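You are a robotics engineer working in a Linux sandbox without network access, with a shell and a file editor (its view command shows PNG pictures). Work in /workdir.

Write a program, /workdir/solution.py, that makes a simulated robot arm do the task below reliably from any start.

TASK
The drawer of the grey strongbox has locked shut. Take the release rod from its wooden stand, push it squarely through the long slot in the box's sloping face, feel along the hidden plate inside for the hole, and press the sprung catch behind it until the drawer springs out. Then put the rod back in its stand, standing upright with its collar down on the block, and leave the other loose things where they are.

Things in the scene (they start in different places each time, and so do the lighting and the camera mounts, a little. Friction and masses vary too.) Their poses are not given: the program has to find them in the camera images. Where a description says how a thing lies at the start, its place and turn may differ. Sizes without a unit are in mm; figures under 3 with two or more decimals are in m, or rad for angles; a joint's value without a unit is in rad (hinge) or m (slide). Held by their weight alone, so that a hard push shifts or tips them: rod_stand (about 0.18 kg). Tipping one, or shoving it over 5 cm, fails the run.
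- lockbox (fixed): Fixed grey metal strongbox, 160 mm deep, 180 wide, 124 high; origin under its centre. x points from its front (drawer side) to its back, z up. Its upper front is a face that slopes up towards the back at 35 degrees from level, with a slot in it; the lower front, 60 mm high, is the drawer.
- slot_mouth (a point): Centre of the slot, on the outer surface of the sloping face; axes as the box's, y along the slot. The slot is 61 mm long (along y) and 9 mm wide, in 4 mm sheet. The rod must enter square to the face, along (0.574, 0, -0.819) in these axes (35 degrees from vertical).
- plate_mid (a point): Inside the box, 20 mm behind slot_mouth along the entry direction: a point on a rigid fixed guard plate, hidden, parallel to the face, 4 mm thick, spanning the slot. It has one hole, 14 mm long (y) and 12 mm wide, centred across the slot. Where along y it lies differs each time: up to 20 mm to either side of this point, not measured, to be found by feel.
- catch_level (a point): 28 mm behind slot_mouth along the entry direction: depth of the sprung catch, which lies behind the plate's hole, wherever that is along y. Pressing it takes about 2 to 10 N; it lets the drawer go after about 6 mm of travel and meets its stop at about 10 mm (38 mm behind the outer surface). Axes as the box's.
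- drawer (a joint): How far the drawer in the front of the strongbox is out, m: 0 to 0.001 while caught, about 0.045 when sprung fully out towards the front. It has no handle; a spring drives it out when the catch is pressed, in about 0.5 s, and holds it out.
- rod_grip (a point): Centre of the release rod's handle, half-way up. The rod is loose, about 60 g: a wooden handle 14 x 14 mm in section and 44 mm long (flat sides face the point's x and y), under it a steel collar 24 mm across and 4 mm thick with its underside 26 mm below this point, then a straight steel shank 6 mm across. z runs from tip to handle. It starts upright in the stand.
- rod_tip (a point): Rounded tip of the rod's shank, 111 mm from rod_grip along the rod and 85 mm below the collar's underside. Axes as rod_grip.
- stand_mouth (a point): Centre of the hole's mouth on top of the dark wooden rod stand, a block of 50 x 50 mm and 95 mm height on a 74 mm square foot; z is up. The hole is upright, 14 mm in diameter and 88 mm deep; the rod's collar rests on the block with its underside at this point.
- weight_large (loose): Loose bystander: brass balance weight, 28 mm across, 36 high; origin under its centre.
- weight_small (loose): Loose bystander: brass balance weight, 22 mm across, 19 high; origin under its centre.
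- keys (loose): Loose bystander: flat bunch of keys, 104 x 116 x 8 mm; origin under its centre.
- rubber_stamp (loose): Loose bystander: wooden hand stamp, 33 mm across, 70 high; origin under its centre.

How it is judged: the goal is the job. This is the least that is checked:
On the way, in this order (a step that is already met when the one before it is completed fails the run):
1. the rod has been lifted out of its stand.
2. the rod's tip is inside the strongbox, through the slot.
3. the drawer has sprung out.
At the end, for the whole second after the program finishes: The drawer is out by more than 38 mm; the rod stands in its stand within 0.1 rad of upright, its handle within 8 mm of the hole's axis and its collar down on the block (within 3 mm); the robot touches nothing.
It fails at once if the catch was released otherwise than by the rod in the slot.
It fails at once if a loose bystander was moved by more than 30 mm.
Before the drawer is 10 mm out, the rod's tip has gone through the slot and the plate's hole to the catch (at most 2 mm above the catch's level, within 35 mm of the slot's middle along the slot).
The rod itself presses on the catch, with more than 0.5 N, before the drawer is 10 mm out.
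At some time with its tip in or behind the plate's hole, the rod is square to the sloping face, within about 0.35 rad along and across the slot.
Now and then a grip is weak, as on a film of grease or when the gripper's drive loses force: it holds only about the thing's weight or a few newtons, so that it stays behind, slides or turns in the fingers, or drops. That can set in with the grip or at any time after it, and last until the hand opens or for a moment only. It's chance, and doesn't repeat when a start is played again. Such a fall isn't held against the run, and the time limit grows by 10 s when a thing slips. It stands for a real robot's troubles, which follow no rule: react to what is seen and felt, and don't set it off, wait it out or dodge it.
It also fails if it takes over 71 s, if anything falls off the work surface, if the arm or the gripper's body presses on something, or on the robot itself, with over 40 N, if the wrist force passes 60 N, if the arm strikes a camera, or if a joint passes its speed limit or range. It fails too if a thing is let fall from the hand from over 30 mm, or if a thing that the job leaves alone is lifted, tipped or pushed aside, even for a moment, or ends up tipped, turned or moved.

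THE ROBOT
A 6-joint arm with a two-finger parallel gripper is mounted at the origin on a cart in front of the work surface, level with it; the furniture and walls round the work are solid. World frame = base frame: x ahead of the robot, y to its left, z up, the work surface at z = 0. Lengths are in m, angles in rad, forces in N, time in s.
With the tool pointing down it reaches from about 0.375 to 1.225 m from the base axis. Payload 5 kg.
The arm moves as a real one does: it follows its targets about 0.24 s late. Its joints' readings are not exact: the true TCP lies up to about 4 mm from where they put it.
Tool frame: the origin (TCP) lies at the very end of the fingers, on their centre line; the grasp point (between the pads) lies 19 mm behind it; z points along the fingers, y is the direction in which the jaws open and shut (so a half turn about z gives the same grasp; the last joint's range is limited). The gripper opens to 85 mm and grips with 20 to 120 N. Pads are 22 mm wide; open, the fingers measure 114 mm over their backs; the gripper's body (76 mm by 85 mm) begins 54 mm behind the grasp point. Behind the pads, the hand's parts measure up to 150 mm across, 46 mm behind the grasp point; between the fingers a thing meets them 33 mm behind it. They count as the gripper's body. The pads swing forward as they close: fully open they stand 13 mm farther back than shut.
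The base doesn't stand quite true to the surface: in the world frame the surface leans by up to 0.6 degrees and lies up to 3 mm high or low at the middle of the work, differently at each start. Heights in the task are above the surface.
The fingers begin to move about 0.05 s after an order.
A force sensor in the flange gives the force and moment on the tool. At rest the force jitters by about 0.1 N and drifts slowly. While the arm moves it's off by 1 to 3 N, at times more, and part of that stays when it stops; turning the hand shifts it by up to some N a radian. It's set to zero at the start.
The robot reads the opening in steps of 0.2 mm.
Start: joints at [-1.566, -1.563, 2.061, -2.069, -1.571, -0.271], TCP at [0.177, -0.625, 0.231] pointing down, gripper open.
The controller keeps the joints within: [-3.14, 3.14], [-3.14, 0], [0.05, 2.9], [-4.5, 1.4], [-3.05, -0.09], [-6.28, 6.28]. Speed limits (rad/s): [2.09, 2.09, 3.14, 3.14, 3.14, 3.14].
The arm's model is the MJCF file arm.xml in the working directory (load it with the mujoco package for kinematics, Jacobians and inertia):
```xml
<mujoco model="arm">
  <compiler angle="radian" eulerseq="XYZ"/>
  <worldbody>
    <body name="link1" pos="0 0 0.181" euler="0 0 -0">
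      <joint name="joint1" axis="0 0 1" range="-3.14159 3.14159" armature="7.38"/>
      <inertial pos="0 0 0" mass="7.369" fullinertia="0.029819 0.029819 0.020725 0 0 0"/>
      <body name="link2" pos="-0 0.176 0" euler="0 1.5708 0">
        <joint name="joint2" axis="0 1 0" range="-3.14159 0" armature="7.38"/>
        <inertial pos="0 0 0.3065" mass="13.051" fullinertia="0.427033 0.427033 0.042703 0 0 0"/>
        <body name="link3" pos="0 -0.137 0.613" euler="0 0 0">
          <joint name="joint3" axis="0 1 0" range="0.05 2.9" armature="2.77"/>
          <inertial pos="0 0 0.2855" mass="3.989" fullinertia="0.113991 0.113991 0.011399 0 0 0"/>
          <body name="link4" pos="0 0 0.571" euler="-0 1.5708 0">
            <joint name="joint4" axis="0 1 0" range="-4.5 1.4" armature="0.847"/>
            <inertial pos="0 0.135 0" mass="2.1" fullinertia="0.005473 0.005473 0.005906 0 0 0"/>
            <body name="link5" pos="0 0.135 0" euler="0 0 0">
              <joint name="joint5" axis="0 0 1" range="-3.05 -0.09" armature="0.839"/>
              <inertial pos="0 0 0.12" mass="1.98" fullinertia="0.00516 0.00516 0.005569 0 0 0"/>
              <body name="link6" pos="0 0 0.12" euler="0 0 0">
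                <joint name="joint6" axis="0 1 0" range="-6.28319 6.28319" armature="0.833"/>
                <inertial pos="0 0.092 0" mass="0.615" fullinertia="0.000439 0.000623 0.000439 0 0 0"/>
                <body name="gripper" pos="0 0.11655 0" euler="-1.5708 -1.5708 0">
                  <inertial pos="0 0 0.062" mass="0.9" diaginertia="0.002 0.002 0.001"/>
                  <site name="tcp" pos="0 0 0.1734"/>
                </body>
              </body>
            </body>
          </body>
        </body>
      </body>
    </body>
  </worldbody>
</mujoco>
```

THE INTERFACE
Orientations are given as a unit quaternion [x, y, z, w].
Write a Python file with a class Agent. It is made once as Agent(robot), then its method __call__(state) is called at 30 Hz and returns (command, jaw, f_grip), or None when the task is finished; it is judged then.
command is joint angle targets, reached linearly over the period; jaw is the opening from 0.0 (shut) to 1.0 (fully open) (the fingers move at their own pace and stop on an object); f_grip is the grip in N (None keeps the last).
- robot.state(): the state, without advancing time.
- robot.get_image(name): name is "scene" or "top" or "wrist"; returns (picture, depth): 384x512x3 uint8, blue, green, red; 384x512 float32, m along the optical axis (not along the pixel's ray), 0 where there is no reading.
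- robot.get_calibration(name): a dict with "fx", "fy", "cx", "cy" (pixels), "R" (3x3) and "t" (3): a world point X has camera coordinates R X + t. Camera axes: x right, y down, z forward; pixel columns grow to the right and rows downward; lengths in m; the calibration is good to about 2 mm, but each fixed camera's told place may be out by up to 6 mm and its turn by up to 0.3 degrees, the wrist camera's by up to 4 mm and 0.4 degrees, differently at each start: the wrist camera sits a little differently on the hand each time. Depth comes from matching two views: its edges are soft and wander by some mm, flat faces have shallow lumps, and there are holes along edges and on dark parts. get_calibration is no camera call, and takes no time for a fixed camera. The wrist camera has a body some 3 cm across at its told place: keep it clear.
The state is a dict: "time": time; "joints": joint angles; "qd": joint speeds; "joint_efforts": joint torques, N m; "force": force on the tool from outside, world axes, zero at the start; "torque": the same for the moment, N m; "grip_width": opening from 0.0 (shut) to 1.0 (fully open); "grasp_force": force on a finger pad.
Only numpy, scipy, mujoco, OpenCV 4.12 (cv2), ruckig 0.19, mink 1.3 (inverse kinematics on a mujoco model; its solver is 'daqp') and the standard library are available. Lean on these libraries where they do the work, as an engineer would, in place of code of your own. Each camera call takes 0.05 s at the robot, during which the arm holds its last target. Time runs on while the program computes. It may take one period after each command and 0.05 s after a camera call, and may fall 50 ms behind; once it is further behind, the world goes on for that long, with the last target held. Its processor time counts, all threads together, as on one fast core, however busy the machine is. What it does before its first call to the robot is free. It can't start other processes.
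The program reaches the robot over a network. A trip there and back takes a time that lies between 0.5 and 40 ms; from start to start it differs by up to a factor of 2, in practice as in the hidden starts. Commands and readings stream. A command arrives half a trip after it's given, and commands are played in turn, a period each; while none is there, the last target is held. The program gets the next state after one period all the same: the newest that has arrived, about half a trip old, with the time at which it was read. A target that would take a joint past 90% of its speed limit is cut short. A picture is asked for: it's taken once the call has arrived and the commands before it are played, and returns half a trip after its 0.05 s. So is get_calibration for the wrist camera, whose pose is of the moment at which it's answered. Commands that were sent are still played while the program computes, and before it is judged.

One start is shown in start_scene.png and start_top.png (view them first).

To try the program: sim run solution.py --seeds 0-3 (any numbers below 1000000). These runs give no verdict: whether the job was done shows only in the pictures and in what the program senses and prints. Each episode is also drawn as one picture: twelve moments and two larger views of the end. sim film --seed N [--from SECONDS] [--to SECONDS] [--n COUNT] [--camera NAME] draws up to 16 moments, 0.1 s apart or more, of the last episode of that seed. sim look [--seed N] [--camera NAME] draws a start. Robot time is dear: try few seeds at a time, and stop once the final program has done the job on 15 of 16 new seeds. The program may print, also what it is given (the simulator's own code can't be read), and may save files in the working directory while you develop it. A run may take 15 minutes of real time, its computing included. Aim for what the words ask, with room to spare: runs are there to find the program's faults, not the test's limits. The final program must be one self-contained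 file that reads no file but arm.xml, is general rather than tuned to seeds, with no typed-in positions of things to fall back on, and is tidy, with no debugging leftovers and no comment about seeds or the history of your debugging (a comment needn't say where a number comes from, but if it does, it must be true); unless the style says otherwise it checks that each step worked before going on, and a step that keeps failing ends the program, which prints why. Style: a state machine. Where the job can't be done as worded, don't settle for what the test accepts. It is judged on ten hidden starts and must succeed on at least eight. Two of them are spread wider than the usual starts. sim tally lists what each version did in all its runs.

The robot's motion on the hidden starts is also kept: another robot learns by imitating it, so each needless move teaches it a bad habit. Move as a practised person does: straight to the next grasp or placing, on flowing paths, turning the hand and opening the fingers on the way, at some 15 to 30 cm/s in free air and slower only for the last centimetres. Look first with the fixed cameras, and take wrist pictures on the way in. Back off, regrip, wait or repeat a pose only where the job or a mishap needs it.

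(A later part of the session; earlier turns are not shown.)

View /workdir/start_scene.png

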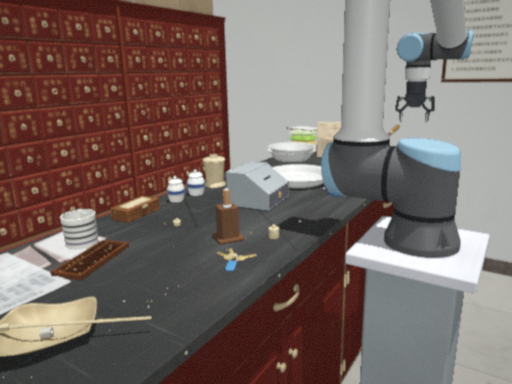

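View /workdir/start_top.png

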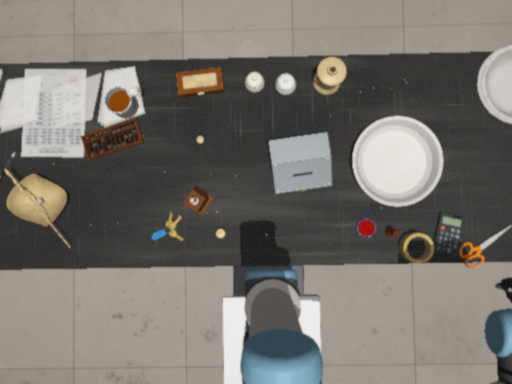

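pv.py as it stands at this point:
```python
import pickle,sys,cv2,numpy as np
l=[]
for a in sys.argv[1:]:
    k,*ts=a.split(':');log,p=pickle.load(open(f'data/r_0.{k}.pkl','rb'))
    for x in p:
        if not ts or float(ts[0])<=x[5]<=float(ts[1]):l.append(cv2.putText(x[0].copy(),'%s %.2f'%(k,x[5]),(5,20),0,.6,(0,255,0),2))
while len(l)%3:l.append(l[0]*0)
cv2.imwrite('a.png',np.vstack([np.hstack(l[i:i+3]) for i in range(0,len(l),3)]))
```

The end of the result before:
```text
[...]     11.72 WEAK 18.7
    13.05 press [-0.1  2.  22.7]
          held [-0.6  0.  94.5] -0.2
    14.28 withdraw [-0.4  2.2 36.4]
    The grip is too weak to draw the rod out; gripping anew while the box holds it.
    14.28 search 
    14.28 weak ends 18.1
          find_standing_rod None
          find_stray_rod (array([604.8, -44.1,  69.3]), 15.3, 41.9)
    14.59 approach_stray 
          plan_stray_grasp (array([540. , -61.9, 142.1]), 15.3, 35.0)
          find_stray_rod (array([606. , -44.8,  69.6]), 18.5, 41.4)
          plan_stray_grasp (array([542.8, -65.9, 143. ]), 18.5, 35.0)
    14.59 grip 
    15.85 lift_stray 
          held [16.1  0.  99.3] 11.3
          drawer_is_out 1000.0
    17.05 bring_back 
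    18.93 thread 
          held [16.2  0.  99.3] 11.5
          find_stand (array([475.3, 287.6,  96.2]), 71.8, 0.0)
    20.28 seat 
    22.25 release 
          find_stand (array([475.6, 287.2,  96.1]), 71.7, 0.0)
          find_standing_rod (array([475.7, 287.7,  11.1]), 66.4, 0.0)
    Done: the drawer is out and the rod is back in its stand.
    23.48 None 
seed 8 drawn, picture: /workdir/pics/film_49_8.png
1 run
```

```bash
cd /workdir; python pv.py 03250:16:16.5 03250:17:30; python - <<'E'
import pickle,numpy as np
log,p=pickle.load(open('data/r_0.05461.pkl','rb'))
print(' '.join('%s:%.0f'%((b[3] or '')[:3],100*np.linalg.norm(b[1][0]-a[1][0])/(b[0]['time']-a[0]['time'])) for a,b in zip(log[::5],log[5::5])))
E
sed -n '1,60p;/^class Agent/,$p' solution.py
```

View /workdir/a.png

```text
rea:0 rea:1 rea:8 rea:18 rea:26 rea:29 rea:29 rea:29 rea:29 rea:29 rea:28 rea:28 rea:28 rea:28 rea:29 rea:29 rea:29 rea:29 rea:30 rea:30 rea:31 rea:32 rea:32 rea:30 gri:19 gri:7 gri:5 gri:11 gri:14 gri:12 gri:6 gri:2 gri:0 lif:0 lif:0 lif:4 lif:13 car:21 car:22 car:16 car:12 car:19 car:26 car:28 car:29 car:30 car:30 aim:30 aim:24 aim:16 aim:13 aim:8 ent:2 ent:1 ent:1 ent:1 ent:1 ent:1 ent:1 ent:2 ent:1 ent:1 ent:1 ent:1 ent:1 ent:0 ent:0 fee:0 fee:0 fee:1 fee:1 fee:1 fee:1 fee:1 fee:2 fee:2 fee:1 fee:1 fee:1 pre:0 pre:1 pre:1 pre:1 pre:1 pre:1 pre:1 wit:1 wit:0 wit:1 wit:7 wit:12 bri:10 bri:3 bri:3 bri:10 bri:20 bri:27 bri:29 bri:30 bri:30 bri:30 bri:30 bri:29 bri:25 thr:13 thr:4 thr:5 thr:7 thr:5 thr:3 thr:3 sea:3 sea:3 sea:3 sea:9 sea:13 sea:12 sea:6 sea:2 sea:1 sea:0 sea:0 sea:0 sea:0 rel:0 rel:0 rel:0 rel:3 rel:10 rel:14 rel:11
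"""Spring the strongbox's drawer with the release rod, then put the rod back in its stand.

A state machine; each state is a generator that yields once per period and returns the next state.

    survey > reach > grip > lift > carry > aim > enter > feel > press > withdraw > bring_back > thread > seat > release

A rod that has shifted a little in the fingers is measured again and used as it is. One that is
held badly goes back to the stand for a new grip. One that is lost is found by `search`.

A pose is a position and a rotation matrix. The frames of the rod (at its tip), the slot and the
stand's hole all have z pointing the way the rod goes in, like the hand's.
"""
from collections import Counter, deque, namedtuple
from itertools import product

import cv2
import mink
import mujoco
import numpy as np
from ruckig import InputParameter, Ruckig, Trajectory
from scipy.spatial.transform import Rotation

DT = 1 / 30
CAMERA_TIME = 0.05
UP = np.array([0.0, 0.0, 1.0])

# Sizes of the things, m and rad.
SLOPE = np.radians(35)
BOX_HALF, BOX_HEIGHT, DRAWER_HEIGHT = (0.08, 0.09), 0.124, 0.06
SLOT_IN_BOX = np.array([-0.037, 0.0, 0.092])
SLOT_HALF, SHEET = (0.0045, 0.0305), 0.004
PLATE_DEPTH, RELEASE_DEPTH, STOP_DEPTH = 0.020, 0.034, 0.038
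STAND_HALF, FOOT_HALF, STAND_HEIGHT = 0.025, 0.037, 0.095
SHANK, COLLAR, HANDLE, CAP = 0.085, 0.004, 0.044, 0.002
SHANK_RADIUS, COLLAR_RADIUS, HANDLE_HALF, CAP_RADIUS = 0.003, 0.012, 0.007, 0.005
TIP_TO_GRIP = SHANK + COLLAR + HANDLE / 2
JAW_RANGE, PAD_HALF = 0.085, 0.011

# How the job is done: m, m/s and N.
GRASP_DEPTH = 0.017         # fingertips beyond the middle of the handle
OPENING, NARROW_OPENING = 0.042, 0.028
STANDOFF = 0.028            # of the tip, before the slot or the stand's hole
LOOKOUT_HEIGHT, MIN_RADIUS = 0.29, 0.375
STAND_TRIES = ((0.0, 0.0), (0.005, 0.0), (-0.005, 0.0), (0.0, 0.005), (0.0, -0.005))
SWEEP_START, SWEEP_END = -0.017, 0.023
FAST, NEAR, SLOW, CREEP = 0.30, 0.15, 0.015, 0.004
GRIP_FORCE, TOUCH_FORCE, FEEL_FORCE, PRESS_LIMIT, BUMP_FORCE = 60.0, 2.5, 5.0, 16.0, 15.0
HAND_STIFFNESS, ARM_STIFFNESS = 24e3, 48e3   # N/m along the rod, measured against the plate
MAX_VISITS = 8


class Failure(Exception):
    """The job cannot go on; the message says why."""


# ---------------------------------------------------------------- geometry and motion

class Pose(namedtuple("Pose", "p R")):
    def __matmul__(self, other):
        return Pose(self.p + self.R @ other.p, self.R @ other.R)
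class Agent:
    def __init__(self, robot):
        self.kinematics, self.profile = Kinematics(), RodProfile()
        self.robot = robot
        self.forces = deque(maxlen=6)
        self.zero_force = np.zeros(3)
        self.sense(robot.state())
        self.joints = np.array(self.reading["joints"])
        self.path = Path(self.hand)
        self.jaw = JAW_RANGE
        self.lens = robot.get_calibration("wrist")
        self.mount = self.hand.inverse() @ self.camera_pose(self.lens)
        self.mount_checked = False
        self.slot = self.stand = None
        self.held = None            # the rod's frame in the hand's, while it is held
        self.along = SWEEP_START    # where along the slot the tip goes in
        self.sweep_direction = 1
        self.drawer_out = False
        self.stand_misses = 0
        self.dismissed = []         # places of things that were mistaken for the lost rod
        self.visits = Counter()
        self.state = self.survey()

    def __call__(self, reading):
        self.sense(reading)
        try:
            if self.held is not None and self.width < HANDLE_HALF:
                print("The rod has slipped out of the fingers.")
                self.held = None
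                self.path.hold(self.path.pose)
                self.switch(self.search())
            while self.state is not None:
                try:
                    next(self.state)
                except StopIteration as finished:
                    self.switch(finished.value)
                else:
                    self.joints = self.kinematics.inverse(self.path.advance(), self.joints)
                    return self.joints, self.jaw / JAW_RANGE, GRIP_FORCE
        except Failure as failure:
            print(f"Giving up: {failure}.")
        return None

    def switch(self, state):
        self.state = state
        if state is not None:
            self.visits[state.__name__] += 1
            if self.visits[state.__name__] > MAX_VISITS:
                raise Failure(f"no progress after {MAX_VISITS} tries of the step '{state.__name__}'")

    # ------------------------------------------------------------ senses

    def sense(self, reading):
        self.reading = reading
        self.hand = self.kinematics.forward(reading["joints"])
        self.width = reading["grip_width"] * JAW_RANGE
        self.forces.append(np.array(reading["force"]))

    def tare(self):
        self.zero_force = np.mean(self.forces, axis=0)

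    @property
    def force(self):
        return (self.forces[-1] + self.forces[-2]) / 2 - self.zero_force

    @property
    def push(self):
        """Force against the rod's tip, along the rod."""
        return -self.force @ self.rod.R[:, 2]

    @property
    def rod(self):
        return self.hand @ self.held

    @property
    def tip_in_slot(self):
        return self.slot.local(self.rod.p)

    @property
    def grip_is_firm(self):
        return self.reading["grasp_force"] > GRIP_FORCE / 3

    @property
    def hold_is_workable(self):
        """Firm, about in line with the fingers, and with most of the handle between the pads."""
        return self.grip_is_firm and self.held.R[2, 2] > np.cos(0.2) and self.held.p[2] < TIP_TO_GRIP

    @property
    def held_crosswise(self):
        return self.held.R[0, 2] > np.sin(0.5)

    @staticmethod
    def camera_pose(calibration):
        return Pose(np.array(calibration["t"]), np.array(calibration["R"])).inverse()

    def look(self):
        """Take a wrist picture, which may be on the move, and measure the held rod in it."""
        before = self.robot.state()
        images = self.robot.get_image("wrist")
        after = self.robot.state()
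        share = CAMERA_TIME / max(after["time"] - before["time"], CAMERA_TIME)
        hand = self.kinematics.forward(share * np.array(before["joints"]) + (1 - share) * np.array(after["joints"]))
        view = View(*images, self.lens, hand @ self.mount)
        if not self.mount_checked:
            self.mount = Pose(self.mount.p - camera_offset(view, hand, self.width), self.mount.R)
            self.mount_checked = True
            view = View(*images, self.lens, hand @ self.mount)
        if self.held is not None:
            self.held = self.profile.find(view, hand, self.stand) or self.held
        return view

    # ------------------------------------------------------------ moves

    def move_rod(self, pose, speed, bow=0.0):
        self.path.add(pose @ self.held.inverse(), speed, bow)

    def put_rod(self, pose):
        self.path.hold(pose @ self.held.inverse())

    def travel(self, lead=0.0):
        """Follow the path until `lead` seconds before its end."""
        while self.path.time_left > lead:
            yield

    def wait_for(self, condition, timeout):
        for _ in range(round(timeout / DT)):
            if condition():
                return True
            yield
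        return False

    def arrive(self, tolerance):
        """Follow the path until the hand itself is at its end. On a bump, recoil and return False."""
        def bumped():
            return np.linalg.norm(self.force) > BUMP_FORCE

        def there():
            return self.path.time_left == 0 and np.linalg.norm(self.hand.p - self.path.goal.p) < tolerance

        self.tare()
        yield from self.wait_for(lambda: bumped() or there(), self.path.time_left + 1.0)
        if not bumped():
            return True
        print("The hand met something on its way.")
        yield from self.recoil()
        return False

    def recoil(self):
        """Give way to an unexpected contact at once."""
        self.path.hold(Pose(self.hand.p + 0.003 * self.force / np.linalg.norm(self.force), self.hand.R))
        yield from self.wait_for(lambda: np.linalg.norm(self.force) < TOUCH_FORCE, 0.5)

    def open_hand(self, opening):
        self.held, self.jaw = None, opening
        if not (yield from self.wait_for(lambda: self.width > opening - 0.008, 2.0)):
            raise Failure("the fingers do not open")

    def swing(self, goal):
        """Head for a pose that may be far round, turning the way that keeps the wrist unwound."""
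        start = self.path.goal
        winding = self.joints[0] - self.joints[5]
        yaw = winding + wrap(start.yaw - winding)
        if abs(goal.yaw - yaw) > 2.0:
            self.path.add(Pose((start.p + goal.p) / 2 + 0.05 * UP, pointing((yaw + goal.yaw) / 2)), FAST)
            yield from self.travel(0.6)
        self.path.add(goal, FAST, 0.03 * UP)

    # ------------------------------------------------------------ states

    def survey(self):
        """Find the box and the stand with the top camera."""
        calibration = self.robot.get_calibration("top")
        found = find_box_and_stand(View(*self.robot.get_image("top"), calibration, self.camera_pose(calibration)))
        if found is None:
            print("The top camera does not show both the box and the stand.")
            yield
            return self.survey()
        self.slot, self.stand = found
        return self.reach()

    def reach(self):
        """Sweep round the base to above the stand, and look at the rod on the way in."""
        hover = Pose(self.stand.p + (COLLAR + HANDLE + 0.04) * UP, pointing(self.slot.yaw))
        start, end = self.path.goal.p[:2], hover.p[:2]
        middle = (start + end) / 2
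        outward = middle * ((np.linalg.norm(start) + np.linalg.norm(end)) / 2 / np.linalg.norm(middle) - 1)
        self.path.add(hover, FAST, np.append(0.5 * outward, 0.06 * np.linalg.norm(end - start)))
        self.jaw = OPENING
        yield from self.travel(0.08)
        view = self.look()
        stand = find_stand(view, self.stand)
        rod = stand and find_standing_rod(view, stand)
        if rod is None:
            print("The rod is not seen in the stand.")
            return self.search()
        self.stand = stand
        return self.take_or_finish(rod)

    def take_or_finish(self, rod):
        """The state that follows on seeing the rod in its stand."""
        if self.drawer_out:
            print("Done: the drawer is out and the rod is back in its stand.")
            return None
        yaw = self.slot.yaw + wrap(rod.yaw - self.slot.yaw, np.pi / 2)  # the flats that leave the least turn to the slot
        return self.grip(rod, Pose(rod.p, pointing(yaw)).moved(z=GRASP_DEPTH - TIP_TO_GRIP))

    def grip(self, rod, grasp):
        """Come in along the fingers and close on the handle."""
        offset = grasp.local(self.path.goal.p)
        self.path.add(grasp.moved(z=offset[2]), FAST)
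        if np.hypot(*offset[:2]) > 0.015 or abs(grasp.tilt - self.hand.tilt) > 0.2:
            yield from self.travel(0.4)
        self.path.add(grasp, NEAR)
        if not (yield from self.arrive(0.002)):
            return self.search()
        self.jaw = 0.0
        firm = yield from self.wait_for(lambda: self.grip_is_firm, 0.8)
        if not firm or not 1.6 * HANDLE_HALF < self.width < 3 * HANDLE_HALF:
            print("The fingers have no firm hold of the handle.")
            return self.search()
        axis = rod.R[:, 2] @ grasp.R
        self.held = Pose(grasp.local(rod.p), rot([0, np.arctan2(axis[0], axis[2]), 0]))
        return self.lift() if rod.tilt < 0.1 else self.lift_stray()

    def lift(self):
        """Draw the rod straight up out of the stand."""
        start = self.path.goal
        self.path.add(start.raised(SHANK + 0.06), FAST)
        while self.path.pose.p[2] < start.p[2] + SHANK + 0.03:
            if not self.grip_is_firm:
                print("The grip has gone weak over the stand.")
                self.path.hold(self.hand)
                yield from self.arrive(0.002)
                self.look()
                return self.seat() if self.rod.p[2] < self.stand.p[2] - 0.005 else self.bring_back()
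            yield
        return self.carry()

    def carry(self):
        """Take the rod to the slot, tilting it square to the face on the way."""
        self.move_rod(self.slot.moved(y=self.along, z=-STANDOFF), FAST, 0.03 * UP)
        yield from self.travel(0.4)
        return self.aim()

    def aim(self):
        """Close in on the slot, measuring it and the rod in the same pictures."""
        for _ in range(4):
            slot = find_slot(self.look(), self.slot)
            if not self.hold_is_workable:
                print("The rod is held badly; taking it back for a new grip.")
                self.path.hold(self.path.pose)
                return self.bring_back()
            if slot is not None:
                self.slot = slot
                ready = slot.moved(y=self.along, z=-0.006)
                if within(ready.local((self.path.pose @ self.held).p), (0.0025, 0.004, 0.003)):
                    return self.enter()
                self.move_rod(ready, NEAR)
            yield from self.arrive(0.003)
        raise Failure("the rod cannot be lined up with the slot")

    def enter(self):
        """Push the rod through the slot until it touches the plate or passes through the hole."""
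        depth = self.slot.local((self.path.pose @ self.held).p)[2]
        self.tare()
        while self.tip_in_slot[2] < PLATE_DEPTH + 0.0025:
            reached = self.tip_in_slot[2]
            if reached > PLATE_DEPTH - 0.004 and self.push > TOUCH_FORCE:
                return self.feel()
            if np.linalg.norm(self.force) > FEEL_FORCE:
                print("The rod has caught in the slot's mouth.")
                yield from self.recoil()
                return self.withdraw()
            if PLATE_DEPTH - 0.008 < reached < PLATE_DEPTH - 0.006:
                self.tare()
            depth += (SLOW if depth < PLATE_DEPTH - 0.002 else CREEP) * DT
            self.put_rod(self.slot.moved(y=self.along, z=depth))
            yield
        return self.press()

    def feel(self):
        """Slide the tip along the plate under a light push until the plate is gone from under it."""
        _, along, depth = self.tip_in_slot
        free = 0
        while free < 3:
            if along * self.sweep_direction > SWEEP_END:
                print("No hole was felt on this sweep.")
                self.sweep_direction *= -1
                return self.feel()
            if np.linalg.norm(self.force) > 2 * BUMP_FORCE:
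                print("The rod has jammed on the plate.")
                yield from self.recoil()
                return self.withdraw()
            along += self.sweep_direction * SLOW * DT
            plate = self.tip_in_slot[2] - self.push / HAND_STIFFNESS
            depth += 0.5 * (plate + FEEL_FORCE / HAND_STIFFNESS + FEEL_FORCE / ARM_STIFFNESS - depth)
            self.put_rod(self.slot.moved(y=along, z=depth))
            yield
            free = free + 1 if self.push < 0.35 * FEEL_FORCE else 0
        # The rounded tip is by now well over the hole's edge; the middle is a little farther on.
        self.along = np.clip(self.tip_in_slot[1] + self.sweep_direction * 0.0045, -SWEEP_END, SWEEP_END)
        if (yield from self.touch(self.slot.moved(y=self.along), depth + 0.002)):
            return self.feel()
        return self.press()

    def press(self):
        """Go through the hole and press the catch nearly to its stop."""
        def blocked():
            before_catch = self.tip_in_slot[2] < PLATE_DEPTH + 0.0065
            return self.push > (FEEL_FORCE if before_catch else PRESS_LIMIT)

        def home():
            return self.tip_in_slot[2] > STOP_DEPTH - 0.0015

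        self.move_rod(self.slot.moved(y=self.along, z=STOP_DEPTH - 0.0005), SLOW)
        yield from self.wait_for(lambda: blocked() or home(), self.path.time_left + 0.6)
        deepest = self.hand
        if blocked():
            yield from self.recoil()
        self.look()
        depth = self.slot.local((deepest @ self.held).p)[2]
        if depth > RELEASE_DEPTH + 0.001:
            return self.withdraw()
        print("The tip has stopped short of releasing the catch.")
        if depth < PLATE_DEPTH + 0.004 and (yield from self.touch(self.slot.moved(y=self.along), PLATE_DEPTH + 0.003)):
            return self.feel()
        return self.press()

    def touch(self, frame, limit):
        """Creep along the frame's z until the rod bears on something; False if the tip gets to `limit` first."""
        depth = frame.local((self.path.pose @ self.held).p)[2]
        while self.push < TOUCH_FORCE:
            if depth > limit:
                return False
            depth += CREEP * DT
            self.put_rod(frame.moved(z=depth))
            yield
        return True

    def withdraw(self):
        """Draw the rod out of the slot and see whether the drawer has sprung."""
        _, along, depth = self.tip_in_slot
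        if not self.grip_is_firm and depth > PLATE_DEPTH + 0.004:
            print("The grip is too weak to draw the rod out; gripping anew while the box holds it.")
            return self.search()
        self.move_rod(self.slot.moved(y=along, z=-STANDOFF), NEAR)
        yield from self.travel(0.05)
        self.drawer_out = drawer_is_out(self.look(), self.slot)
        if self.slot.local((self.path.goal @ self.held).p)[2] > 0.006 - STANDOFF:
            print("The rod has slid down in the fingers; drawing it farther out.")
            self.move_rod(self.slot.moved(y=along, z=-STANDOFF - 0.015), NEAR)
            yield from self.arrive(0.005)
        if self.drawer_out:
            return self.bring_back()
        print("The drawer is still shut.")
        yield from self.arrive(0.003)
        return self.aim()

    def bring_back(self):
        """Take the rod to above the stand, turning it upright on the way."""
        yaw = self.slot.yaw
        if self.held_crosswise:
            # The hand must lean far over to stand a rod held crosswise: lean it away from the box.
            away = self.stand.p - self.slot.p
            yaw = np.arctan2(away[1], away[0])
        hover = Pose(self.stand.p + (STANDOFF + 0.01) * UP, pointing(yaw))
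        yield from self.swing(hover @ self.held.inverse())
        yield from self.travel(0.08)
        return self.thread()

    def thread(self):
        """Line the tip up with the stand's hole and ease it in."""
        expected = self.held
        stand = find_stand(self.look(), self.stand)
        self.stand = stand or self.stand
        hole = Pose(self.stand.p, pointing(self.path.goal.yaw))
        if stand is None:
            # With a leaning hand the stand is out of view: go by memory, and after a miss try round about.
            hole = hole.moved(*STAND_TRIES[self.stand_misses % len(STAND_TRIES)])
        if np.linalg.norm(self.held.p - expected.p) > 0.004:
            print("The rod has shifted in the fingers; lining up again.")
            self.move_rod(hole.moved(z=-STANDOFF), NEAR)
            yield from self.arrive(0.002)
            return self.thread()
        self.move_rod(hole.moved(z=-0.006), NEAR)
        yield from self.travel(0.12)
        self.move_rod(hole.moved(z=0.012), 1.7 * SLOW)
        self.tare()
        if (yield from self.wait_for(lambda: self.push > FEEL_FORCE, self.path.time_left - 0.12)):
            print("The tip has missed the stand's hole.")
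            self.stand_misses += 1
            yield from self.recoil()
            self.path.add(self.path.goal.raised(0.015), NEAR)
            yield from self.arrive(0.002)
            return self.thread()
        return self.seat()

    def seat(self):
        """Lower the rod in the hole until the collar bears on the block."""
        def drop_left():
            return self.rod.p[2] - (self.stand.p[2] - SHANK)

        if drop_left() > 0.0015:
            rod = self.path.goal @ self.held
            hole = Pose(np.append(rod.p[:2], self.stand.p[2]), rod.R)
            self.move_rod(hole.moved(z=SHANK - 0.002), NEAR)
            if (yield from self.arrive(0.004)):
                self.tare()
            yield from self.touch(hole, SHANK + 0.006)
            self.path.hold(self.hand)
        if not self.drawer_out and self.hand.tilt < 0.2:
            return self.search()
        return self.release()

    def release(self):
        """Let go, rise clear and check that the rod stands in the stand."""
        yield from self.open_hand(OPENING)
        self.path.add(self.path.goal.raised(0.075), FAST)
        if self.hand.tilt > 0.2:
            yield from self.travel(0.2)
            return self.reach()
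        yield from self.arrive(0.006)
        view = self.look()
        self.stand = find_stand(view, self.stand) or self.stand
        rod = find_standing_rod(view, self.stand)
        if rod is None:
            print("The rod is not standing in the stand.")
            return self.search()
        return self.take_or_finish(rod)

    def search(self):
        """Open the hand and look for the rod: from here first, then from higher up."""
        yield from self.open_hand(OPENING)
        here, yaw = self.hand.p, self.slot.yaw
        between = (self.stand.p + self.slot.p) / 2
        lookouts = [here, between, self.slot.world([-0.06, 0.06, 0]), self.stand.p, between + [0.15, 0, 0]]
        for lookout in [None] + lookouts:
            if lookout is not None:
                if self.path.goal.p[2] < 0.18:
                    self.path.add(self.path.goal.moved(z=-0.03).raised(0.05), FAST)
                    yield from self.travel(0.3)
                spot = lookout[:2] - [0.05, 0]
                spot *= max(MIN_RADIUS / np.linalg.norm(spot), 1.0)
                yield from self.swing(Pose(np.append(spot, LOOKOUT_HEIGHT), pointing(yaw)))
            yield from self.arrive(0.002)
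            view = self.look()
            rod = find_standing_rod(view, self.stand)
            if rod is not None:
                if lookout is not None:
                    return self.reach()
                return self.release() if self.drawer_out else self.take_or_finish(rod)
            rod = find_stray_rod(view, self.stand, self.dismissed)
            if rod is not None:
                return self.approach_stray(rod, view)
        raise Failure("the rod is nowhere to be seen")

    def approach_stray(self, rod, view):
        """Come close to a rod that has fallen or stayed in the slot, and measure it again there."""
        grasp = plan_stray_grasp(view, rod, self.kinematics.reaches)
        for _ in range(3):
            handle = rod.world([0, 0, -TIP_TO_GRIP])
            hover = grasp.moved(z=-0.04).raised(0.03) if grasp else Pose(handle + 0.12 * UP, pointing(rod.yaw))
            if np.linalg.norm(handle - self.hand.p) > 0.08 and self.kinematics.reaches(hover):
                yield from self.swing(hover.raised(max(BOX_HEIGHT + 0.05 - hover.p[2], 0.0)))
                yield from self.travel(0.5)
                self.path.add(hover, FAST)
            yield from self.arrive(0.002)
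            view, previous = self.look(), rod
            rod = find_stray_rod(view, self.stand)
            if rod is None:
                print("From close by, that is not the rod.")
                self.dismissed.append(handle)
                return self.search()
            grasp = plan_stray_grasp(view, rod, self.kinematics.reaches)
            if grasp is not None and np.linalg.norm(rod.p - previous.p) < 0.015:
                self.jaw = NARROW_OPENING
                return self.grip(rod, grasp)
        raise Failure("the rod lies where the fingers cannot get at it")

    def lift_stray(self):
        """Draw a leaning rod out along itself, or raise a lying one clear of everything."""
        if self.rod.tilt < 1.25:
            self.move_rod(self.rod.moved(z=-0.065), NEAR)
            yield from self.travel(0.2)
        self.path.add(self.path.goal.raised(max(BOX_HEIGHT + 0.1 - self.path.goal.p[2], 0.0)), FAST)
        yield from self.travel(0.1)
        self.drawer_out |= drawer_is_out(self.look(), self.slot)
        return self.bring_back()
```

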